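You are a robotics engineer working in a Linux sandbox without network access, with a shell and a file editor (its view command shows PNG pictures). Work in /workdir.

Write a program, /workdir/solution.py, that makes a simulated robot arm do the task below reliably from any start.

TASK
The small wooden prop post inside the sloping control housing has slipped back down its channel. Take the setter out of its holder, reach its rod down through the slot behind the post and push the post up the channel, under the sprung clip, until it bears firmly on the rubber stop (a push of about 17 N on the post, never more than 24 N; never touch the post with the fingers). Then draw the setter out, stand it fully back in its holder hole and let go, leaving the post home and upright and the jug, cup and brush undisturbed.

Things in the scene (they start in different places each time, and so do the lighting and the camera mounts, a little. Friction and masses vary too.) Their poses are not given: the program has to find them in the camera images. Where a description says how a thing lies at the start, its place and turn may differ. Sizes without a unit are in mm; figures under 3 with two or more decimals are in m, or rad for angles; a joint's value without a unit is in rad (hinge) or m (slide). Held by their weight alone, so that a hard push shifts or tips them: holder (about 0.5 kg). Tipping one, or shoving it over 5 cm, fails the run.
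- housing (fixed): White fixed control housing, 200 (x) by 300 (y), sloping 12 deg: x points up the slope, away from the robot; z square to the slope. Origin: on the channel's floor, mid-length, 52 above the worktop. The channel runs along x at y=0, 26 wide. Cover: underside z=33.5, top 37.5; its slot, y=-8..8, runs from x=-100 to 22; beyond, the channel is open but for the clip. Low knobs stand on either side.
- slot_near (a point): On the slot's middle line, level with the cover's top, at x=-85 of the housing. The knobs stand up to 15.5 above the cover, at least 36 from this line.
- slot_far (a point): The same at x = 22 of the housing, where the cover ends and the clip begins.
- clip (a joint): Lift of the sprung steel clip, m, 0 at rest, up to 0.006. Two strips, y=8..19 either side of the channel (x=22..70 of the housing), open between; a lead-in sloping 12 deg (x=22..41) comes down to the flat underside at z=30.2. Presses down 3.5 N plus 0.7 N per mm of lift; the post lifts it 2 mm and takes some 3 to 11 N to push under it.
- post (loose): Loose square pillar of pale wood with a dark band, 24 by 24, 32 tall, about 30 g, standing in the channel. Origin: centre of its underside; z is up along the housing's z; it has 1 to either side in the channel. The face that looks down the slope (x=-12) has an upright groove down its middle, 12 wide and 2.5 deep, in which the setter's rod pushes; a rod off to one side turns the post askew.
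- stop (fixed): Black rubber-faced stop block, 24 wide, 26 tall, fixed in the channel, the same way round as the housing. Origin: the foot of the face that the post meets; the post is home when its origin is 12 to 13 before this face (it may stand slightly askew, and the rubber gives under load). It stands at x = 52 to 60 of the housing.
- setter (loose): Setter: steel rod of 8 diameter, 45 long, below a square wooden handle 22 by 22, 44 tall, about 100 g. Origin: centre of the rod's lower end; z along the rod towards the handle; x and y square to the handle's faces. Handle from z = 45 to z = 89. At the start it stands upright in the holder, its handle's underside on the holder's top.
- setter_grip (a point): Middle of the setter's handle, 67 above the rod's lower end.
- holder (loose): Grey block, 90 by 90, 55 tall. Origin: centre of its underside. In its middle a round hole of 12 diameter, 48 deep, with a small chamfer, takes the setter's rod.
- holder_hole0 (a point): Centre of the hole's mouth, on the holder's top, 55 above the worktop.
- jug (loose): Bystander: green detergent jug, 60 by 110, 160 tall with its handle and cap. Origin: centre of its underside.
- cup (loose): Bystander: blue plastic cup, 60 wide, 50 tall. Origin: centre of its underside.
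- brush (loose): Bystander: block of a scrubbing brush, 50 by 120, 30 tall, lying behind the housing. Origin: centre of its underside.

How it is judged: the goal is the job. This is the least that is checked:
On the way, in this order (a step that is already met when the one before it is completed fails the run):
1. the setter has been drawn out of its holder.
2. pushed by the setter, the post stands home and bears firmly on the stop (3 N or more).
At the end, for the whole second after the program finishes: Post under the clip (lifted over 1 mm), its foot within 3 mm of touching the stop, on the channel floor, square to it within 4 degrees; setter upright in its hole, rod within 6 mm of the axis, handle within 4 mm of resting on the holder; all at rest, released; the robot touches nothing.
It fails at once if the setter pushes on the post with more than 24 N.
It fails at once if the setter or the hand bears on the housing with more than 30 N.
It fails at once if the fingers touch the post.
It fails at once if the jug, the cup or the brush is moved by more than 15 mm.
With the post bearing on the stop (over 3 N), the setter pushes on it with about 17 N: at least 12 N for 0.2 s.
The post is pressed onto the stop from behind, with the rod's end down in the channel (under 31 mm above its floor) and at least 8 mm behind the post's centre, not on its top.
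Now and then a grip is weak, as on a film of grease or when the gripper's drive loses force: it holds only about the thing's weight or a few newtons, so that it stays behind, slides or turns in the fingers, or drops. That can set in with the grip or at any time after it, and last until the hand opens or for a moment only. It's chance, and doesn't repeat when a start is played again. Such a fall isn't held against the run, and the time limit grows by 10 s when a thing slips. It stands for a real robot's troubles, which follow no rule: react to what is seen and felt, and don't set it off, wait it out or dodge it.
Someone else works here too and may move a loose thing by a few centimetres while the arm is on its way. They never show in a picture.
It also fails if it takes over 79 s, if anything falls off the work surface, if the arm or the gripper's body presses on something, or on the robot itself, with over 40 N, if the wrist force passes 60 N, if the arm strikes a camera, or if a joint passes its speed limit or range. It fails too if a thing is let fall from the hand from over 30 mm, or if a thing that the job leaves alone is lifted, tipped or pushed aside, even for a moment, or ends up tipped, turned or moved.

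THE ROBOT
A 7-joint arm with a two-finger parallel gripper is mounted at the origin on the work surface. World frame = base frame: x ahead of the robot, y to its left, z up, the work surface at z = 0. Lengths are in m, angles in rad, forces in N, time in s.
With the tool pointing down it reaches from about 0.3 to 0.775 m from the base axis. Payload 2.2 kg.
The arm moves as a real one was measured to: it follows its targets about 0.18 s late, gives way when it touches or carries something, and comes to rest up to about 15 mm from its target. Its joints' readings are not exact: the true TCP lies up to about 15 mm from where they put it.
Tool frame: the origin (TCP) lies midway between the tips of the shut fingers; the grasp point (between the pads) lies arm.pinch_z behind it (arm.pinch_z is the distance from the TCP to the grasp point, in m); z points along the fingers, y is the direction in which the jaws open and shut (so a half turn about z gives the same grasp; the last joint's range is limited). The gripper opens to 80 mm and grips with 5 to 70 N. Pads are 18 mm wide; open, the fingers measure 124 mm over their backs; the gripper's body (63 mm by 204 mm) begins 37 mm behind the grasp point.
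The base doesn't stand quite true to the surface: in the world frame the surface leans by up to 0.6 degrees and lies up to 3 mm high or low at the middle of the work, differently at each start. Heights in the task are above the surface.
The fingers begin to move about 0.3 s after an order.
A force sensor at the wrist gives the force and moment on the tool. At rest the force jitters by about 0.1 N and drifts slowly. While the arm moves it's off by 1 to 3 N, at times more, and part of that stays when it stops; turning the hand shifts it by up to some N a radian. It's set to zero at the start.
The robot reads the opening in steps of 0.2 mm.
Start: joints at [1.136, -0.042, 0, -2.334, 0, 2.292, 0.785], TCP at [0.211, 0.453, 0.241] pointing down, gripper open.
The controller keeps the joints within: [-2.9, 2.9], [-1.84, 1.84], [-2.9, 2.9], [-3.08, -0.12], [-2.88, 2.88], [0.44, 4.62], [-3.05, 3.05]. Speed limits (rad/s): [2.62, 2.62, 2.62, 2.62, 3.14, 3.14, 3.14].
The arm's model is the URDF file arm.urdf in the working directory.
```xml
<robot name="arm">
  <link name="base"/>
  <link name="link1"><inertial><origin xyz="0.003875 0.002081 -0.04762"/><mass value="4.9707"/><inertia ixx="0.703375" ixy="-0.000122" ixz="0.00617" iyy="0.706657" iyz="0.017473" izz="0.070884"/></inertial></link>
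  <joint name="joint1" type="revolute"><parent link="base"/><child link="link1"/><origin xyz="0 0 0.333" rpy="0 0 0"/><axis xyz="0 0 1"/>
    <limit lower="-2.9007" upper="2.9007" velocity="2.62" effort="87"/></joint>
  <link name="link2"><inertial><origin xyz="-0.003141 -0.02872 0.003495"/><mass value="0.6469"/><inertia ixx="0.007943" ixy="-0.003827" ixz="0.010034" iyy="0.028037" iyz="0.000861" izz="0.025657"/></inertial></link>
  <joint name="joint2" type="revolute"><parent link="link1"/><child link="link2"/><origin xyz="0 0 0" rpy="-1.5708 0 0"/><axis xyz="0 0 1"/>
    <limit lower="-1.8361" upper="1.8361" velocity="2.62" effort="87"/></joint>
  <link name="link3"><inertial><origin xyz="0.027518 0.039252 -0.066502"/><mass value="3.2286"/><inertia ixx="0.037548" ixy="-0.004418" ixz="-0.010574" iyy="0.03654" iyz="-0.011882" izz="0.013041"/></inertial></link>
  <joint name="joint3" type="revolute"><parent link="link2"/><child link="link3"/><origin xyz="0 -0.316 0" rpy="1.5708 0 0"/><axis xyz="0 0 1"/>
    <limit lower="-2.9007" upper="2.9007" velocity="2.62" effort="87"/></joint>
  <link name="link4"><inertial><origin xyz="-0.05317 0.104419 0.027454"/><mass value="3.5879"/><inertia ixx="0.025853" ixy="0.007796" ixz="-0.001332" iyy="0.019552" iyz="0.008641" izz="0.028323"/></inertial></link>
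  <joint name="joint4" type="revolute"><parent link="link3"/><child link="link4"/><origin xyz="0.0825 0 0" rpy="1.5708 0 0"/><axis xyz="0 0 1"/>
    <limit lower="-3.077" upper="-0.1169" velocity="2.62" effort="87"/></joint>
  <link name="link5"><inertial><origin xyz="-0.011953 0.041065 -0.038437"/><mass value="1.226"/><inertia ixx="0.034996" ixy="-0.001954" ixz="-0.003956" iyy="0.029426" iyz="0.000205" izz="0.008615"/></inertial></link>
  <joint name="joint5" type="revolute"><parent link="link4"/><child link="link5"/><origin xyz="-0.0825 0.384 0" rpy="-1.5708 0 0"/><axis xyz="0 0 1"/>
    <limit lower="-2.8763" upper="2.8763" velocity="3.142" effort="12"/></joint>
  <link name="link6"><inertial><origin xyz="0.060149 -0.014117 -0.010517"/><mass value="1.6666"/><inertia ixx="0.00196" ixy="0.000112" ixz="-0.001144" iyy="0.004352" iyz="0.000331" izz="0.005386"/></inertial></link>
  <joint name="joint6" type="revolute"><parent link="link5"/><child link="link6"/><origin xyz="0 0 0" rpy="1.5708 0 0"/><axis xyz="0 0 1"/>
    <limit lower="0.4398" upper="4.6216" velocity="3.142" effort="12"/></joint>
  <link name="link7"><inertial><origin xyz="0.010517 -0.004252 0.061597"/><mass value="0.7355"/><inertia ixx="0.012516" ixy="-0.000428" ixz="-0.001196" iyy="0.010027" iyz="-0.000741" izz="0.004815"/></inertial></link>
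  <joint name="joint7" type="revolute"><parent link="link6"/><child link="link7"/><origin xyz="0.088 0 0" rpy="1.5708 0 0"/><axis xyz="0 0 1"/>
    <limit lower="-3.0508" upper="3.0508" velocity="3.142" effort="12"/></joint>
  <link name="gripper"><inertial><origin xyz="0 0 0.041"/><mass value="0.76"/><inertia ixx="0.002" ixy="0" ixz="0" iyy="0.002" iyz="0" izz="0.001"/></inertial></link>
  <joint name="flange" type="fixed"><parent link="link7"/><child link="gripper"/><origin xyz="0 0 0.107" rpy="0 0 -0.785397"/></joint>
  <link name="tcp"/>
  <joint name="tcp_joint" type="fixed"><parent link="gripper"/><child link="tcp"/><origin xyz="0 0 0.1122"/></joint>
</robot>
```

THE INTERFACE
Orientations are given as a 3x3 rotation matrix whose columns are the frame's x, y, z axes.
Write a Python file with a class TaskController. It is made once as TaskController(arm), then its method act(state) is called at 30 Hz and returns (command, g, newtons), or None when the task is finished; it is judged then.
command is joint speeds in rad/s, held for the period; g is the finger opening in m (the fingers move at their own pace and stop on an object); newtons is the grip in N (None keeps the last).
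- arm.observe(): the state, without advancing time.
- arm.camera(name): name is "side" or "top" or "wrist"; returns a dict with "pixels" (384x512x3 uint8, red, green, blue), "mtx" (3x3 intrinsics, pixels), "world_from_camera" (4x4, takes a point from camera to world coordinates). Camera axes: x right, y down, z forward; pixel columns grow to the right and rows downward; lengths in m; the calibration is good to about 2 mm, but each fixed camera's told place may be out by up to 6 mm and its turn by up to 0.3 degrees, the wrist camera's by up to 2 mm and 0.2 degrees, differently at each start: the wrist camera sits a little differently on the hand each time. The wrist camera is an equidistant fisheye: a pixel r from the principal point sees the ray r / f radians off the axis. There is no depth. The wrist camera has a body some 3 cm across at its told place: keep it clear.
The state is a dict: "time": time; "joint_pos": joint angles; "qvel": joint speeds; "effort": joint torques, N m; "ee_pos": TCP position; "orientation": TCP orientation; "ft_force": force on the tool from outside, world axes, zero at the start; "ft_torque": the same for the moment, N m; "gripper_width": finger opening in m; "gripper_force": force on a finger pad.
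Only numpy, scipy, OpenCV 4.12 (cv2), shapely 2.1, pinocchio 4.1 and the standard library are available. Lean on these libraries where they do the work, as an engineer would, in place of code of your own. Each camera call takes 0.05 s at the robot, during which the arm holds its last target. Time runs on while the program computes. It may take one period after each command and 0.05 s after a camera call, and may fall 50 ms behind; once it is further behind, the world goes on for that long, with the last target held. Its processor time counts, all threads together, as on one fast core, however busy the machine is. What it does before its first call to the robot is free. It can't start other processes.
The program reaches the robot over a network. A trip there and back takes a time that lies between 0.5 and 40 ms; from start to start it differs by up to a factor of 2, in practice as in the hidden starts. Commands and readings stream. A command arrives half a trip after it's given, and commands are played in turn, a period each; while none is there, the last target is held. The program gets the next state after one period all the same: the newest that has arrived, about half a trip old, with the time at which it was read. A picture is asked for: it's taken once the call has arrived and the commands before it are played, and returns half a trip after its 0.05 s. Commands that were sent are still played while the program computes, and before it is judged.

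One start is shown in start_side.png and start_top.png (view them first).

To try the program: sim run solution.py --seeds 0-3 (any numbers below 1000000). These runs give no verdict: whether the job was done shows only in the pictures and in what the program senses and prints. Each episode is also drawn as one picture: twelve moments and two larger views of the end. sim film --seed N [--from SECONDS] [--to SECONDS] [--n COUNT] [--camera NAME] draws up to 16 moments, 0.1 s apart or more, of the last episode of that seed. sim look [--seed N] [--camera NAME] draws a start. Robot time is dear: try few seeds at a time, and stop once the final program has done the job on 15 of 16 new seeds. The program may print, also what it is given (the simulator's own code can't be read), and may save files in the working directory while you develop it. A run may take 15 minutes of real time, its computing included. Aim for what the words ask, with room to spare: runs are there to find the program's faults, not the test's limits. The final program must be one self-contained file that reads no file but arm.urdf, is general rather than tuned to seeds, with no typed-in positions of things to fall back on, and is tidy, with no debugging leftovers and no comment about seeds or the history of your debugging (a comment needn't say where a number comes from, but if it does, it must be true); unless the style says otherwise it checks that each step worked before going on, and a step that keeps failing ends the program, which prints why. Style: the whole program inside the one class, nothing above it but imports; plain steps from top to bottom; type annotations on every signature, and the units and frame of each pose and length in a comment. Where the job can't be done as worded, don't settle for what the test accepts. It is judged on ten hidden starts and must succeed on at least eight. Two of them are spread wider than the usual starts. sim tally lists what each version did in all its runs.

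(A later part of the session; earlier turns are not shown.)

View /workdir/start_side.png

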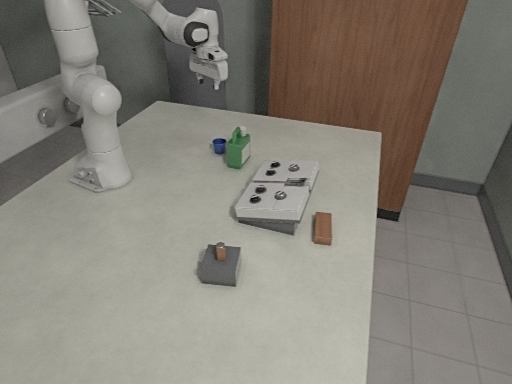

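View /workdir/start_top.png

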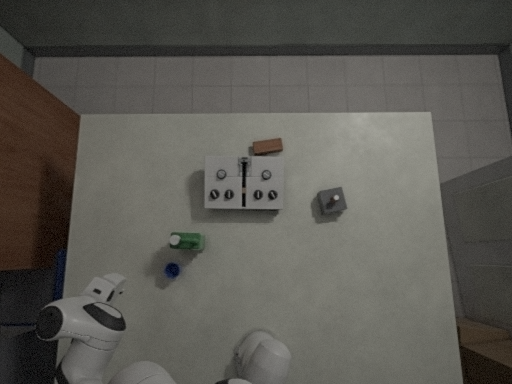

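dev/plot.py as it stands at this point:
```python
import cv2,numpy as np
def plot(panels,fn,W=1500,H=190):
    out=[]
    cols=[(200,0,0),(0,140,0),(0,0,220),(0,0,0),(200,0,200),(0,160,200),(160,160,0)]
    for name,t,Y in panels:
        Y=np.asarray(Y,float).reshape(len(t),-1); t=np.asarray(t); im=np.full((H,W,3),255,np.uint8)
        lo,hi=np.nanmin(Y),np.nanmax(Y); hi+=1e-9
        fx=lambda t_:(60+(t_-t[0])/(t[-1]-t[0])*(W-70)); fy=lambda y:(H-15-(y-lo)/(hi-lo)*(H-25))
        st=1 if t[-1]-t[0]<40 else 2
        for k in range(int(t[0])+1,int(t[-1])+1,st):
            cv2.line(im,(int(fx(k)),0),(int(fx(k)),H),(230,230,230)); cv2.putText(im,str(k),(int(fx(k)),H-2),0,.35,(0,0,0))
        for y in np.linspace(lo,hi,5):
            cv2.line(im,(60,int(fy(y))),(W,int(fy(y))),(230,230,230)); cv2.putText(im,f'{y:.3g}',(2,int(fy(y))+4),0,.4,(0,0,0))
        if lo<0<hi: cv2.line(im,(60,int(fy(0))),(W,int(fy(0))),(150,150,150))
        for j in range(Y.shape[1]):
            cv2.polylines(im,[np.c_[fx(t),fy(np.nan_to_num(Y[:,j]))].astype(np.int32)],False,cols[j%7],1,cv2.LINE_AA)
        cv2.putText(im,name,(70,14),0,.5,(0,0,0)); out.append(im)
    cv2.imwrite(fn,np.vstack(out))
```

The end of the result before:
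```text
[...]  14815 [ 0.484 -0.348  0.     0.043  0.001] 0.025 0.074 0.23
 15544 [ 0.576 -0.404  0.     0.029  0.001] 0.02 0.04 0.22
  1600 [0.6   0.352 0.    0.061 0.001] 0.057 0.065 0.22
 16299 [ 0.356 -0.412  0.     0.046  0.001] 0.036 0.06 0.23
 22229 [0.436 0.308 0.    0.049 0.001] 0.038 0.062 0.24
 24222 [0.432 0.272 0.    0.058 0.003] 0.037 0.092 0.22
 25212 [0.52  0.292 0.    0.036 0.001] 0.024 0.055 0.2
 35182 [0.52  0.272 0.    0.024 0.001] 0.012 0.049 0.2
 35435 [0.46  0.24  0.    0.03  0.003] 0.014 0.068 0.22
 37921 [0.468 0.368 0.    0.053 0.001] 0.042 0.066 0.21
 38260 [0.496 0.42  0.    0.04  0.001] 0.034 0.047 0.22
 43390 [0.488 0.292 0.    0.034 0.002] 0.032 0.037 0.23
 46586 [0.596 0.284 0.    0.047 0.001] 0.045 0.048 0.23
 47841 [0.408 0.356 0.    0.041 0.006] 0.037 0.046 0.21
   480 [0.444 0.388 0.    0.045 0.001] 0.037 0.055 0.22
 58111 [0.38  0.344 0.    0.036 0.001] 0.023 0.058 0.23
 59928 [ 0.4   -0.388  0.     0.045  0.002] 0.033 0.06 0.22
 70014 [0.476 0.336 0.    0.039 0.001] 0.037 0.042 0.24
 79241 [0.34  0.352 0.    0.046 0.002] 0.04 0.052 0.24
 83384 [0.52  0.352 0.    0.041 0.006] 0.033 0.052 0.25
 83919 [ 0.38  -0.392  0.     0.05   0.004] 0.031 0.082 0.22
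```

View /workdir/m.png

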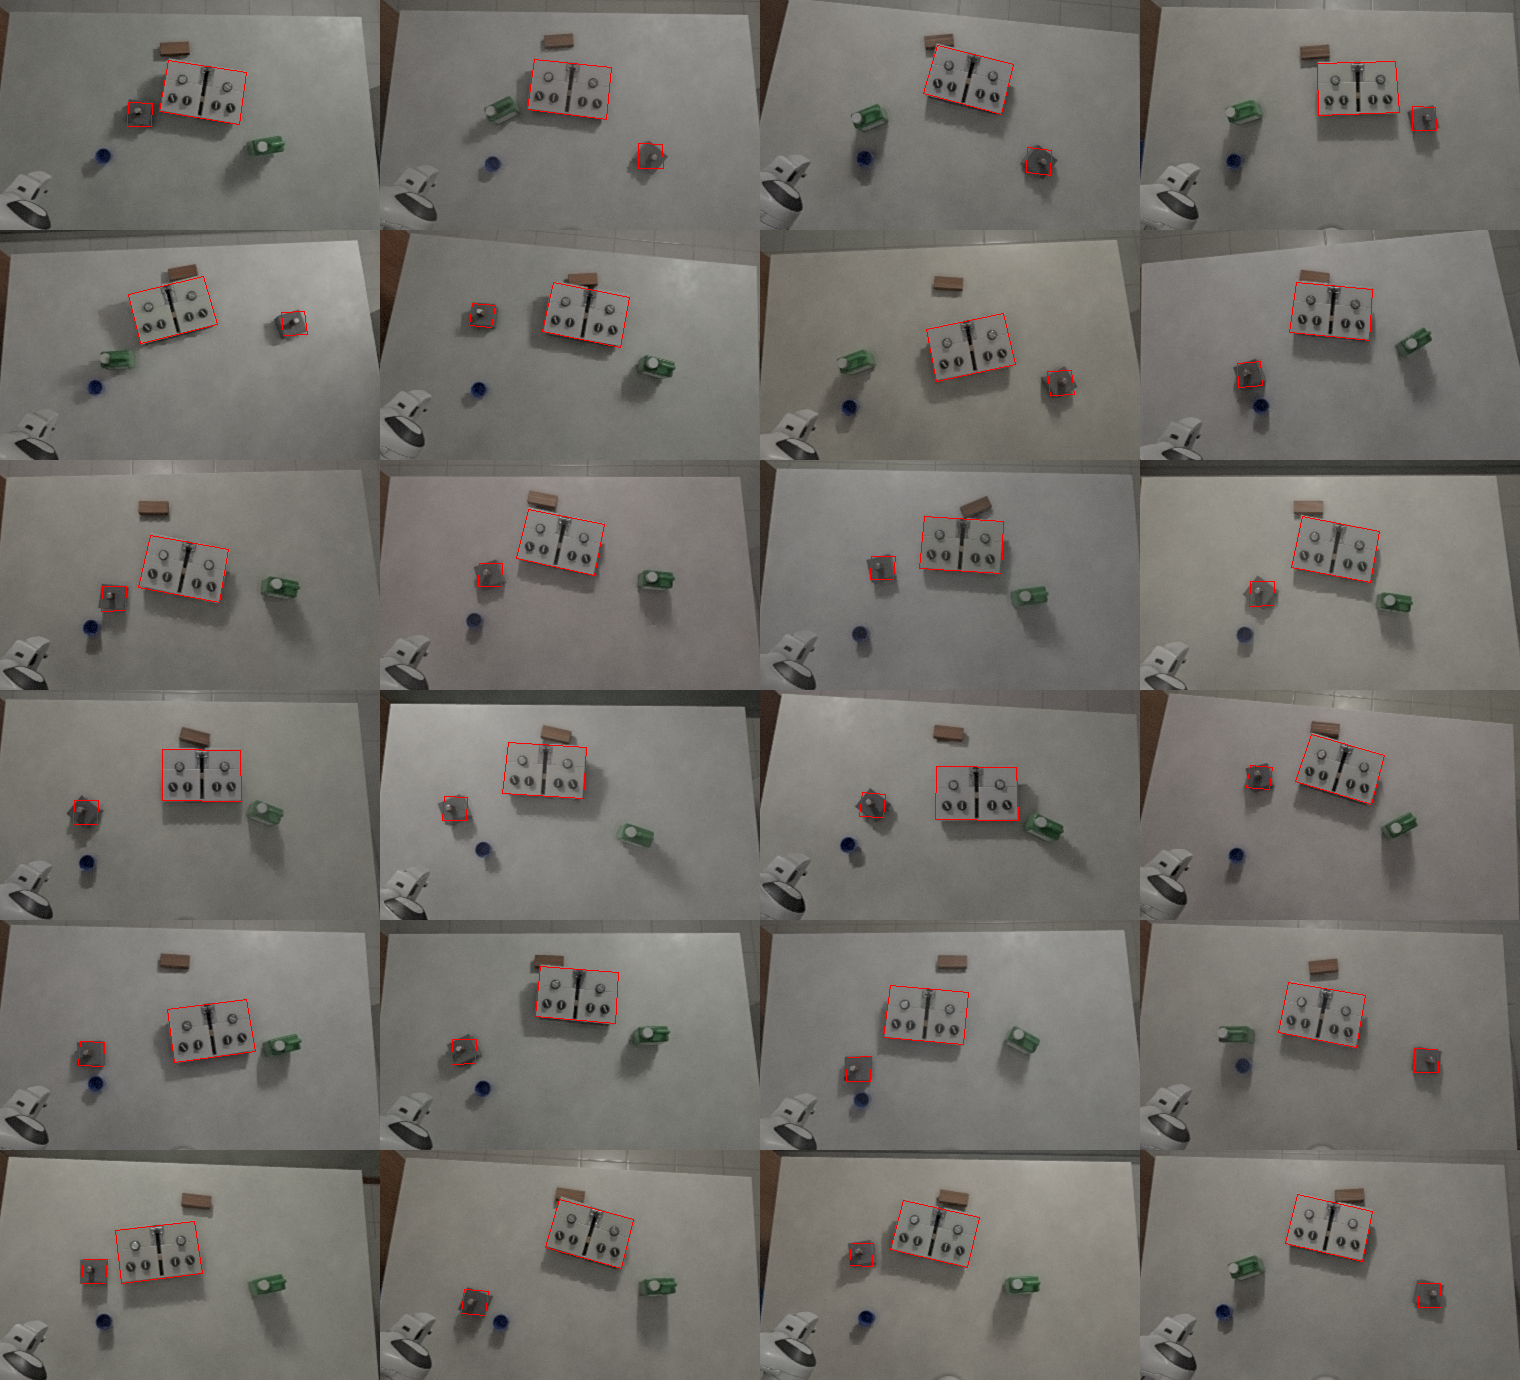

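```bash
cd /workdir; cat > solution.py <<'E'
from collections import deque
from collections.abc import Callable, Generator
from typing import Any

import cv2
import numpy as np
import pinocchio as pin
from scipy.optimize import least_squares
from scipy.spatial.transform import Rotation


class TaskController:
    DT = 1 / 30
    STIFFNESS = np.array([40, 30, 50, 25, 35, 25, 10.0])
    DAMPING = np.array([4, 6, 5, 5, 3, 2, 1.0])
    HAND_STIFFNESS = np.array([400, 400, 400, 15, 15, 15.0])
    HAND_DAMPING = np.array([37, 37, 37, 2, 2, 2.0])
    FRICTION = np.array([0.72, 1.18, 0.61, 1.0, 0.83, 0.57, 0.5])
    SLOPE = np.radians(12)
    COVER = 0.0375
    KNOBS = [(x, s * y) for x, y in ((-0.045, 0.055), (-0.045, 0.110), (0.030, 0.085)) for s in (1, -1)]
    KNOB_RADIUS = 0.019

    def __init__(self, arm: Any) -> None:
        self.arm = arm
        self.model = pin.buildModelFromUrdf("arm.urdf")
        self.data = self.model.createData()
        self.tcp = self.model.getFrameId("tcp")
        self.flange = self.model.getFrameId("gripper")
        self.opening, self.grip = 0.08, 70.0
        self.bias = np.zeros(7)
        self.thrust = np.zeros(3)
        self.held = self._pose([0, 0, 0.067 - arm.pinch_z]) @ np.diag([1, -1, -1, 1.0])
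        self.target = None
        self.steps = self._job()

    def act(self, state):
        self.state = state
        if self.target is None:
            self.target = np.array(state["joint_pos"])
            self.plan = self.target.copy()
            self.trail = deque([self.plan] * 4, maxlen=4)
        try:
            next(self.steps)
        except StopIteration:
            return None
        except RuntimeError as why:
            print(f"Giving up at {state['time']:.1f} s: {why}")
            return None
        return self._servo(), self.opening, self.grip

    def _job(self):
        top, side = self.arm.camera("top"), self.arm.camera("side")
        self.mount = np.linalg.inv(self._hand()) @ self.arm.camera("wrist")["world_from_camera"]
        self.housing = self._spot_housing(top)
        spot = self._spot_handle(top, side, [0.077])
        yaw = self._yaw(self.housing) + np.pi / 2
        grip = self.held.copy()
        setter = self._pose(spot - [0, 0, 0.067], yaw)
        yield from self._swing(self._pose([0, 0, 0.16]) @ setter @ np.linalg.inv(grip))
        yield from self._wait(0.3)
        for lift in (0.075, 0.03, 0.0):
            picture = self._look()
            setter = self._see_standing(picture, setter)
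            print(self.state["time"], setter[:3, 3].round(4), self._yaw(setter))
            self.opening = 0.05
            yield from self._move(self._pose([0, 0, lift]) @ setter @ np.linalg.inv(grip))
            yield from self._settle()
        print(self._see_standing(self._look(), setter)[:3, 3].round(4))
        self.opening = 0.0
        yield from self._wait(1.2)
        self._look()
        home = self._fk(self.plan)
        yield from self._move(self._pose([0, 0, 0.075]) @ home)
        yield from self._settle()
        self._look()
        yield from self._move(self._pose([0, 0, 0.14]) @ home)
        self._look()
        rod = self._pose([0, 0, 0], 0, np.radians(4)) @ self._pose([0, 0, 0], np.pi / 2)
        at = lambda x, z: self.housing @ self._pose([x, 0, z]) @ rod @ np.linalg.inv(self.held)
        yield from self._swing(at(-0.06, 0.10))
        yield from self._wait(0.3)
        for x, z in ((-0.06, 0.05), (-0.06, 0.045), (-0.06, 0.016), (-0.06, 0.016)):
            self._see_housing(self._look())
            print(self.state["time"], self.housing[:3, 3].round(4), self.state["ft_force"].round(1))
            yield from self._move(at(x, z))
            yield from self._settle()
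        zero = self.state["ft_force"].copy()
        drive, firm, seen = 0.0, 0.0, -0.06
        along = self.housing[:3, 0]
        x0 = (np.linalg.inv(self.housing) @ self._hand() @ self.held)[0, 3]
        last = self._hand() @ self.held[:, 3]
        while firm < 0.7:
            tip = self._hand() @ self.held[:, 3]
            x = (np.linalg.inv(self.housing) @ tip)[0]
            force = -(self.state["ft_force"] - zero) @ along
            speed = np.clip(0.004 * (17 - force), -0.02, 0.025 if x < 0.018 else 0.012)
            drive += 600 * (speed * self.DT - (tip - last)[:3] @ along)
            last = tip
            x0 = np.clip(x0 + speed * self.DT, x - 0.001, x + 0.003)
            self.thrust = drive * along
            self.plan = self._ik(at(x0, 0.016), self.plan)
            firm = firm + self.DT if force > 15 else 0
            if x > 0.045 or drive > 30 or self.state["time"] > 45:
                break
            if x > seen + 0.02:
                self._see_housing(self._look())
                seen = x
                print(self.state["time"], x, self.housing[:3, 3].round(4), self.state["ft_force"].round(1))
            yield
        self._look()
        print("pushed", self.state["time"], x, force, drive)
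        for share in np.linspace(1, 0, 15):
            self.thrust = share * drive * along
            yield
        yield from self._move(at(x - 0.012, 0.016))
        self._look()
        yield from self._move(at(x - 0.012, 0.10))
        self._look()
        yield from self._swing(self._pose([0, 0, 0.14]) @ home)
        self._look()
        for lift in (0.085, 0.06, 0.052, 0.0):
            yield from self._move(self._pose([0, 0, lift]) @ home)
            yield from self._settle()
            self._look()
        self.opening = 0.05
        yield from self._wait(1.0)
        self._look()
        yield from self._move(self._pose([0, 0, 0.08]) @ home)
        yield from self._wait(0.3)
        self._look()

    # ---- motion
    def _servo(self):
        self.trail.append(self.plan)
        q, trail = np.asarray(self.state["joint_pos"]), self.trail
        speed = (trail[3] - trail[2]) / self.DT
        acceleration = np.clip((trail[3] - 2 * trail[2] + trail[1]) / self.DT**2, -3, 3)
        error = trail[0] - q
        speed_error = (trail[1] - trail[0]) / self.DT - self.state["qvel"]
        hand = self._jacobian(q, self.flange)
        stiffness = np.diag(self.STIFFNESS) + hand.T * self.HAND_STIFFNESS @ hand
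        damping = np.diag(self.DAMPING) + hand.T * self.HAND_DAMPING @ hand
        tip = hand[:3] - pin.skew((self._hand() @ self.held)[:3, 3] - self.data.oMf[self.flange].translation) @ hand[3:]
        pull = 300 * tip.T @ np.clip(tip @ error, -0.003, 0.003)
        self.bias += 2 * self.DT * (stiffness @ np.clip(error, -0.006, 0.006) + pull)
        torque = (damping @ (speed + 0.4 * speed_error) + pin.crba(self.model, self.data, q) @ acceleration
                  + 0.8 * self.FRICTION * np.tanh((speed + 10 * error) / 0.005)
                  + 0.3 * stiffness @ error + pull + self.bias + tip.T @ self.thrust)
        goal = np.clip(self.plan + np.linalg.solve(stiffness, torque),
                       self.model.lowerPositionLimit + 0.02, self.model.upperPositionLimit - 0.02)
        command = np.clip((goal - self.target) / self.DT, -2, 2)
        self.target = self.target + command * self.DT
        return command

    def _ramp(self, seconds):
        u = np.linspace(0, 1, int(seconds / self.DT) + 1)[1:]
        return u**3 * (10 - 15 * u + 6 * u * u)

    def _swing(self, goal):
        start, end = self.plan, self._ik(goal, self.plan, 60)
        distance = np.linalg.norm(goal[:3, 3] - self._fk(start)[:3, 3])
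        for u in self._ramp(0.7 + max(np.abs(end - start).max() / 1.0, distance / 0.35)):
            self.plan = start + u * (end - start)
            yield

    def _move(self, goal, speed=0.1):
        start = self._fk(self.plan)
        shift, turn = goal[:3, 3] - start[:3, 3], pin.log3(start[:3, :3].T @ goal[:3, :3])
        for u in self._ramp(0.4 + max(np.linalg.norm(shift) / speed, np.linalg.norm(turn) / 0.9)):
            pose = pin.SE3(start[:3, :3] @ pin.exp3(u * turn), start[:3, 3] + u * shift).homogeneous
            self.plan = self._ik(pose, self.plan)
            yield

    def _settle(self, within=0.0006):
        yield from self._wait(0.13)
        for _ in range(30):
            if np.linalg.norm((self._fk(self.plan) - self._hand()) @ self.held[:, 3]) < within:
                return
            yield

    def _wait(self, seconds):
        for _ in range(round(seconds / self.DT)):
            yield

    def _hand(self):
        return pin.SE3(np.asarray(self.state["orientation"]), np.asarray(self.state["ee_pos"])).homogeneous

    def _fk(self, q):
        pin.framesForwardKinematics(self.model, self.data, q)
        return self.data.oMf[self.tcp].homogeneous.copy()

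    def _jacobian(self, q, frame):
        return pin.computeFrameJacobian(self.model, self.data, q, frame, pin.LOCAL_WORLD_ALIGNED)

    def _ik(self, goal, q, rounds=3):
        ease = np.array([1, 1, 0.02, 1, 1, 1, 1])
        for _ in range(rounds):
            now = self._fk(q)
            miss = np.r_[goal[:3, 3] - now[:3, 3], pin.log3(goal[:3, :3] @ now[:3, :3].T)]
            jacobian = self._jacobian(q, self.tcp)
            step = ease * (jacobian.T @ np.linalg.solve(jacobian * ease @ jacobian.T + 1e-6 * np.eye(6), miss))
            q = q + step / max(1, np.abs(step).max() / 0.15)
        return q

    @staticmethod
    def _pose(position, yaw=0.0, rise=0.0):
        return pin.SE3(pin.rpy.rpyToMatrix(0, -rise, yaw), np.array(position, float)).homogeneous

    @staticmethod
    def _yaw(pose):
        return float(np.arctan2(pose[1, 0], pose[0, 0]))

    # ---- vision
    def _look(self):
        return self.arm.camera("wrist") | {"fisheye": True}

    @staticmethod
    def _project(picture, pose, points):
        view = np.linalg.solve(picture["world_from_camera"], pose)
        p = points @ view[:3, :3].T + view[:3, 3]
        radius = np.hypot(p[..., :1], p[..., 1:2]) + 1e-12
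        scale = np.arctan2(radius, p[..., 2:]) / radius if "fisheye" in picture else 1 / p[..., 2:]
        return p[..., :2] * scale * picture["mtx"][0, 0] + picture["mtx"][:2, 2]

    def _sample(self, image, picture, pose, points):
        pixels = self._project(picture, pose, points).astype(np.float32)
        return cv2.remap(image, pixels, None, cv2.INTER_LINEAR, borderMode=cv2.BORDER_REPLICATE)

    @staticmethod
    def _grid(xs, ys, z):
        x, y = np.meshgrid(xs, ys, indexing="ij")
        return np.dstack([x, y, np.full_like(x, z)])

    @staticmethod
    def _wood(picture):
        rgb = cv2.GaussianBlur(picture["pixels"].astype(np.float32), (0, 0), 0.7)
        return (rgb[..., 0] - rgb[..., 1]) / (rgb[..., 0] + rgb[..., 1] + rgb[..., 2] + 30)

    @staticmethod
    def _light(picture):
        grey = cv2.cvtColor(picture["pixels"], cv2.COLOR_RGB2GRAY).astype(np.float32)
        return cv2.GaussianBlur(grey * grey / 255, (0, 0), 0.7)

    def _match_housing(self, picture, frame, grid, yaws):
        shade = np.log(self._sample(self._light(picture), picture, frame, grid) + 3)
        marks = cv2.morphologyEx(shade, cv2.MORPH_BLACKHAT, np.ones((13, 13), np.uint8))
        u, v = np.mgrid[-36:37, -36:37] * 0.004
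        scores = []
        for yaw in yaws:
            x, y = u * np.cos(yaw) + v * np.sin(yaw), v * np.cos(yaw) - u * np.sin(yaw)
            pattern = (abs(y) < 0.008) & (abs(x + 0.01) < 0.08)
            for knob_x, knob_y in self.KNOBS:
                r = np.hypot(x - knob_x, y - knob_y)
                pattern |= (r < self.KNOB_RADIUS) & ((knob_x < 0) | (r > 0.014))
            scores.append(cv2.matchTemplate(marks, pattern.astype(np.float32), cv2.TM_CCOEFF_NORMED))
        k, i, j = np.unravel_index(np.argmax(scores), np.shape(scores))
        return grid[i + 36, j + 36], yaws[k], scores[k][i, j]

    def _spot_housing(self, top):
        grid = self._grid(np.arange(0.1, 1.0, 0.004), np.arange(-0.6, 0.6, 0.004), 0.085)
        centre, yaw, score = self._match_housing(top, np.eye(4), grid, np.radians(np.arange(-51, 52, 3)))
        if score < 0.45:
            raise RuntimeError("the housing is not to be seen")
        pose = self._pose([*centre[:2], 0.052], yaw, self.SLOPE) @ self._pose([0.008, 0, 0])
        pose[2, 3] = 0.052
        return self._fit(top, pose, [0.01, 0.01, 0.001, 0.003, 0.003, 0.05], self._housing_edges, (2, 2))[0]

    def _spot_handle(self, top, side, heights):
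        grid = np.vstack([self._grid(np.arange(0.1, 0.85, 0.004), np.arange(-0.7, 0.7, 0.004), z) for z in heights])
        score = np.ones(grid.shape[:2])
        for picture, radius in ((top, 10), (side, 15)):
            wood = cv2.GaussianBlur(self._wood(picture), (0, 0), 1.0)
            ring = cv2.circle(np.zeros((33, 33), np.uint8), (16, 16), radius, 1)
            specks = cv2.dilate(wood - cv2.dilate(wood, ring), np.ones((3, 3), np.uint8)).clip(0)
            score *= self._sample(specks, picture, np.eye(4), grid) + 0.004
        local = (grid - self.housing[:3, 3]) @ self.housing[:3, :3]
        score[(abs(local[..., 0]) < 0.11) & (abs(local[..., 1]) < 0.16)] = 0
        if score.max() < 1e-4:
            raise RuntimeError("the setter is not to be seen")
        return grid[np.unravel_index(score.argmax(), score.shape)]

    def _see_housing(self, picture):
        grid = self._grid(np.arange(-46, 47) * 0.004, np.arange(-46, 47) * 0.004, self.COVER)
        centre, yaw, score = self._match_housing(picture, self.housing, grid, np.radians([-3, 0, 3]))
        guess = self.housing @ self._pose([*centre[:2], 0], yaw)
        pose, share = self._fit(picture, guess, [0.01, 0.01, 0.015, 0.03, 0.03, 0.04], self._housing_edges, (12, 8, 4, 2))
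        print("housing", centre.round(3), round(score, 2), round(share, 2))
        self.housing = pose

    def _housing_edges(self, picture, pose):
        eye = np.linalg.solve(pose, picture["world_from_camera"])[:3, 3]
        outlines = [np.linspace([0.022, 0.008, self.COVER], [-0.085, 0.008, self.COVER], 31),
                    np.linspace([-0.085, -0.008, self.COVER], [0.022, -0.008, self.COVER], 31)]
        for x, y in self.KNOBS:
            angle = np.arctan2(eye[1] - y, eye[0] - x) + np.linspace(-1.6, 1.6, 18)
            outlines.append([x, y, self.COVER] + self.KNOB_RADIUS * np.c_[np.cos(angle), np.sin(angle), 0 * angle])
        return self._seek(self._light(picture), picture, pose, outlines, 3.0)

    def _seek(self, image, picture, pose, outlines, contrast):
        starts, ends = np.vstack([o[:-1] for o in outlines]), np.vstack([o[1:] for o in outlines])
        points = (starts + ends) / 2
        pixels = self._project(picture, pose, points)
        along = self._project(picture, pose, ends) - self._project(picture, pose, starts)
        along /= np.linalg.norm(along, axis=1, keepdims=True) + 1e-9
        across = np.c_[-along[:, 1], along[:, 0]]
        steps = np.arange(-self.reach - 1, self.reach + 1.1, 0.5)
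        lines = pixels[:, None] + steps[:, None] * across[:, None]
        profile = sum(cv2.remap(image, (lines + k * along[:, None]).astype(np.float32), None, cv2.INTER_LINEAR,
                                borderMode=cv2.BORDER_REPLICATE) for k in (-1, 0, 1)) / 3
        slope = profile[:, 2:] - profile[:, :-2]
        best = slope[:, 1:-1].argmax(axis=1) + 1
        before, peak, after = (slope[np.arange(len(best)), best + k] for k in (-1, 0, 1))
        offset = steps[best + 1] + 0.25 * (before - after) / np.minimum(before - 2 * peak + after, -1e-6)
        found = (peak > contrast) & (peak >= before) & (peak >= after)
        return points, pixels + np.where(found, offset, 0)[:, None] * across, across * found[:, None]

    @staticmethod
    def _nudge(pose, change):
        return pose @ pin.SE3(pin.exp3(change[3:]), change[:3]).homogeneous

    def _fit(self, picture, guess, doubt, edges, reaches):
        x = np.zeros(6)
        for self.reach in reaches:
            points, pixels, across = edges(picture, self._nudge(guess, x * doubt))

            def misses(x):
                seen = self._project(picture, self._nudge(guess, x * doubt), points)
                return np.r_[((seen - pixels) * across).sum(axis=1), 0.3 * x]

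            result = least_squares(misses, x, loss="cauchy", f_scale=self.reach / 5, max_nfev=8)
            x = result.x
        return self._nudge(guess, x * doubt), float(np.mean((abs(result.fun[:-6]) < 0.8) & across.any(axis=1)))

    def _handle_corners(self):
        angle = np.radians([a + b for a in range(0, 360, 90) for b in (0, 45, 90)])
        centre = np.repeat([[1, 1], [-1, 1], [-1, -1], [1, -1]], 3, axis=0) * 0.009
        ring = centre + 0.002 * np.c_[np.cos(angle), np.sin(angle)]
        return np.vstack([np.c_[ring, np.full(12, z)] for z in (0.045, 0.088)])

    def _see_standing(self, picture, guess):
        mask = (self._wood(picture) > 0.06).astype(np.uint8)
        _, labels, stats, centres = cv2.connectedComponentsWithStats(cv2.dilate(mask, np.ones((9, 9), np.uint8)))
        expected = self._project(picture, guess, np.array([0, 0, 0.067]))
        distance = np.linalg.norm(centres - expected, axis=1) + 1e3 * (stats[:, 4] < 200)
        blob = np.argwhere((labels == 1 + distance[1:].argmin()) & (mask > 0))[:, ::-1]
        angle = np.linspace(0, 2 * np.pi, 32, endpoint=False)
        ways = np.array([np.cos(angle), np.sin(angle)])
        extent, corners = (blob @ ways).max(axis=0), self._handle_corners()
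        doubt = np.array([0.03, 0.03, 0.01, 1e-4, 1e-4, 1.0])

        def misses(x):
            return np.r_[(self._project(picture, self._nudge(guess, x * doubt), corners) @ ways).max(axis=0) - extent, x]

        best = min((least_squares(misses, [0, 0, 0, 0, 0, a], max_nfev=15) for a in (-0.5, 0, 0.5)), key=lambda r: r.cost)
        print("hull", best.fun[:-6].std().round(2))
        x = best.x * doubt
        x[5] = (x[5] + np.pi / 4) % (np.pi / 2) - np.pi / 4
        return self._nudge(guess, x)
E
cat > dev/wrap.py <<'E'
import pickle as _pk, zlib as _z
class _Arm:
    def __init__(s,arm): s.a=arm; s.pinch_z=arm.pinch_z; s.pics=[]; s.c=None
    def observe(s): return s.a.observe()
    def camera(s,n):
        p=s.a.camera(n); c=s.c
        s.pics.append(dict(p,name=n,state=c.state,held=c.held.copy(),housing=getattr(c,'housing',None),hole=getattr(c,'hole',None))); return p
_Base=TaskController
class TaskController(_Base):
    def __init__(s,arm):
        a=_Arm(arm); a.c=s; super().__init__(a); s._log=[]; s._n=0
    def _dump(s):
        k=_z.crc32(s.arm.pics[0]['world_from_camera'].round(3).tobytes())%100000
        _pk.dump((s._log,s.arm.pics),open(f'data/run_{k}.pkl','wb')); print('LOG',k)
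    def act(s,st):
        try: r=super().act(st)
        except Exception:
            import traceback; print(traceback.format_exc()); r=None
        s._log.append(dict(st,plan=s.plan.copy(),want=s._fk(s.plan),held=s.held.copy(),thrust=s.thrust.copy(),bias=s.bias.copy(),opening=s.opening,housing=getattr(s,'housing',None)))
        if r is None: s._dump()
        return r
E
cat > dev/go.sh <<'E'
cd /workdir; cat solution.py dev/wrap.py $2 > dev/logged.py; sim run dev/logged.py --seeds $1
E
cat > dev/show.py <<'E'
import sys,pickle;sys.path.insert(0,'dev');sys.path.insert(0,'.')
import numpy as np,cv2;from plot import plot
l,p=pickle.load(open(f'data/run_{sys.argv[1]}.pkl','rb'))
t0,t1=(float(sys.argv[2]),float(sys.argv[3])) if len(sys.argv)>2 else (0,999)
l=[x for x in l if t0<=x['time']<=t1]
g=lambda k:np.array([x[k] for x in l]);t=g('time')
tip=g('ee_pos')+np.einsum('nij,nj->ni',g('orientation'),g('held')[:,:3,3]);want=np.einsum('nij,nj->ni',g('want'),g('held')[:,:,3])[:,:3]
e=(tip-np.roll(want,3,0));e[:3]=0
H=[x['housing'] for x in l];loc=np.array([(a-h[:3,3])@h[:3,:3] for a,h in zip(tip,H)])
plot([('tip err mm',t,np.clip(e*1000,-6,6)),('tip in housing',t,np.clip(loc*1000,-70,70)),('tip z',t,tip[:,2]),('F',t,g('ft_force')),('M',t,g('ft_torque')),('thrust',t,g('thrust')),('width',t,np.clip(g('gripper_width')*1000,18,26)),('gripF',t,g('gripper_force')),('bias',t,g('bias'))],'m.png',H=165)
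w=[x for x in p if x['name']=='wrist' and t0<=x['state']['time']<=t1];o=[]
for x in w:
    im=x['pixels'][70:370,106:406,::-1].copy();cv2.putText(im,f"{x['state']['time']:.1f}",(2,14),0,.5,(0,255,255));o.append(im)
while len(o)%6:o.append(o[0]*0)
cv2.imwrite('m2.png',np.vstack([np.hstack(o[i:i+6]) for i in range(0,len(o),6)]))
E
bash dev/go.sh 0; python3 dev/show.py 24222
```

View /workdir/m.png

View /workdir/m2.png

```text
seed 0: ran (35.83 s)
  peaks (forces smoothed over 0.04 s; joint_speed as a share of its limit): {'wrist_N': 25.12, 'joint_speed': 0.31}
  printed:
    hull 2.98
    1.9583 [ 0.44    0.2574 -0.0669] 1.5888276065814688
    hull 5.55
    4.1417 [0.4421 0.2739 0.0166] 1.691935134558647
    hull 3.02
    5.225 [ 0.443   0.2651 -0.0043] 1.6512348288476177
    hull 3.56
    [0.4435 0.2706 0.0106]
    housing [ 0.004 -0.004  0.038] 0.56 0.81
    13.6917 [0.5458 0.0021 0.0662] [-0.1  0.3  0.1]
    housing [-0.004  0.004  0.038] 0.61 0.82
    14.9083 [0.5447 0.0035 0.0654] [-0.2  0.1 -0.1]
    housing [0.    0.    0.038] 0.58 0.8
    15.525 [0.5447 0.0037 0.0654] [-0.4  0.  -0. ]
    housing [-0.008  0.     0.038] 0.52 0.7
    16.575 [0.5436 0.0043 0.0648] [-0.3  0.1 -0.1]
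    housing [0.    0.    0.038] 0.6 0.68
    18.1333 -0.039755837184886456 [0.5437 0.0035 0.0648] [0.4 0.1 1. ]
    housing [0.008 0.    0.038] 0.48 0.6
    19.2833 -0.01853443522177234 [0.5443 0.0024 0.0647] [-1.9  0.3 -0.4]
    housing [0.    0.    0.038] 0.46 0.6
    20.2333 0.0031255517619328543 [0.5445 0.0019 0.0645] [-1.5 -0.  -0.9]
    housing [0.    0.    0.038] 0.49 0.64
    21.1833 0.02515887054681165 [0.5438 0.0007 0.0637] [1.  0.  1.3]
    pushed 23.075 0.04567194667149865 0.35922085296363887 3.1963154324695378
    LOG 24222
seed 0 drawn, picture: /workdir/pics/film_28_0.png
1 run
```

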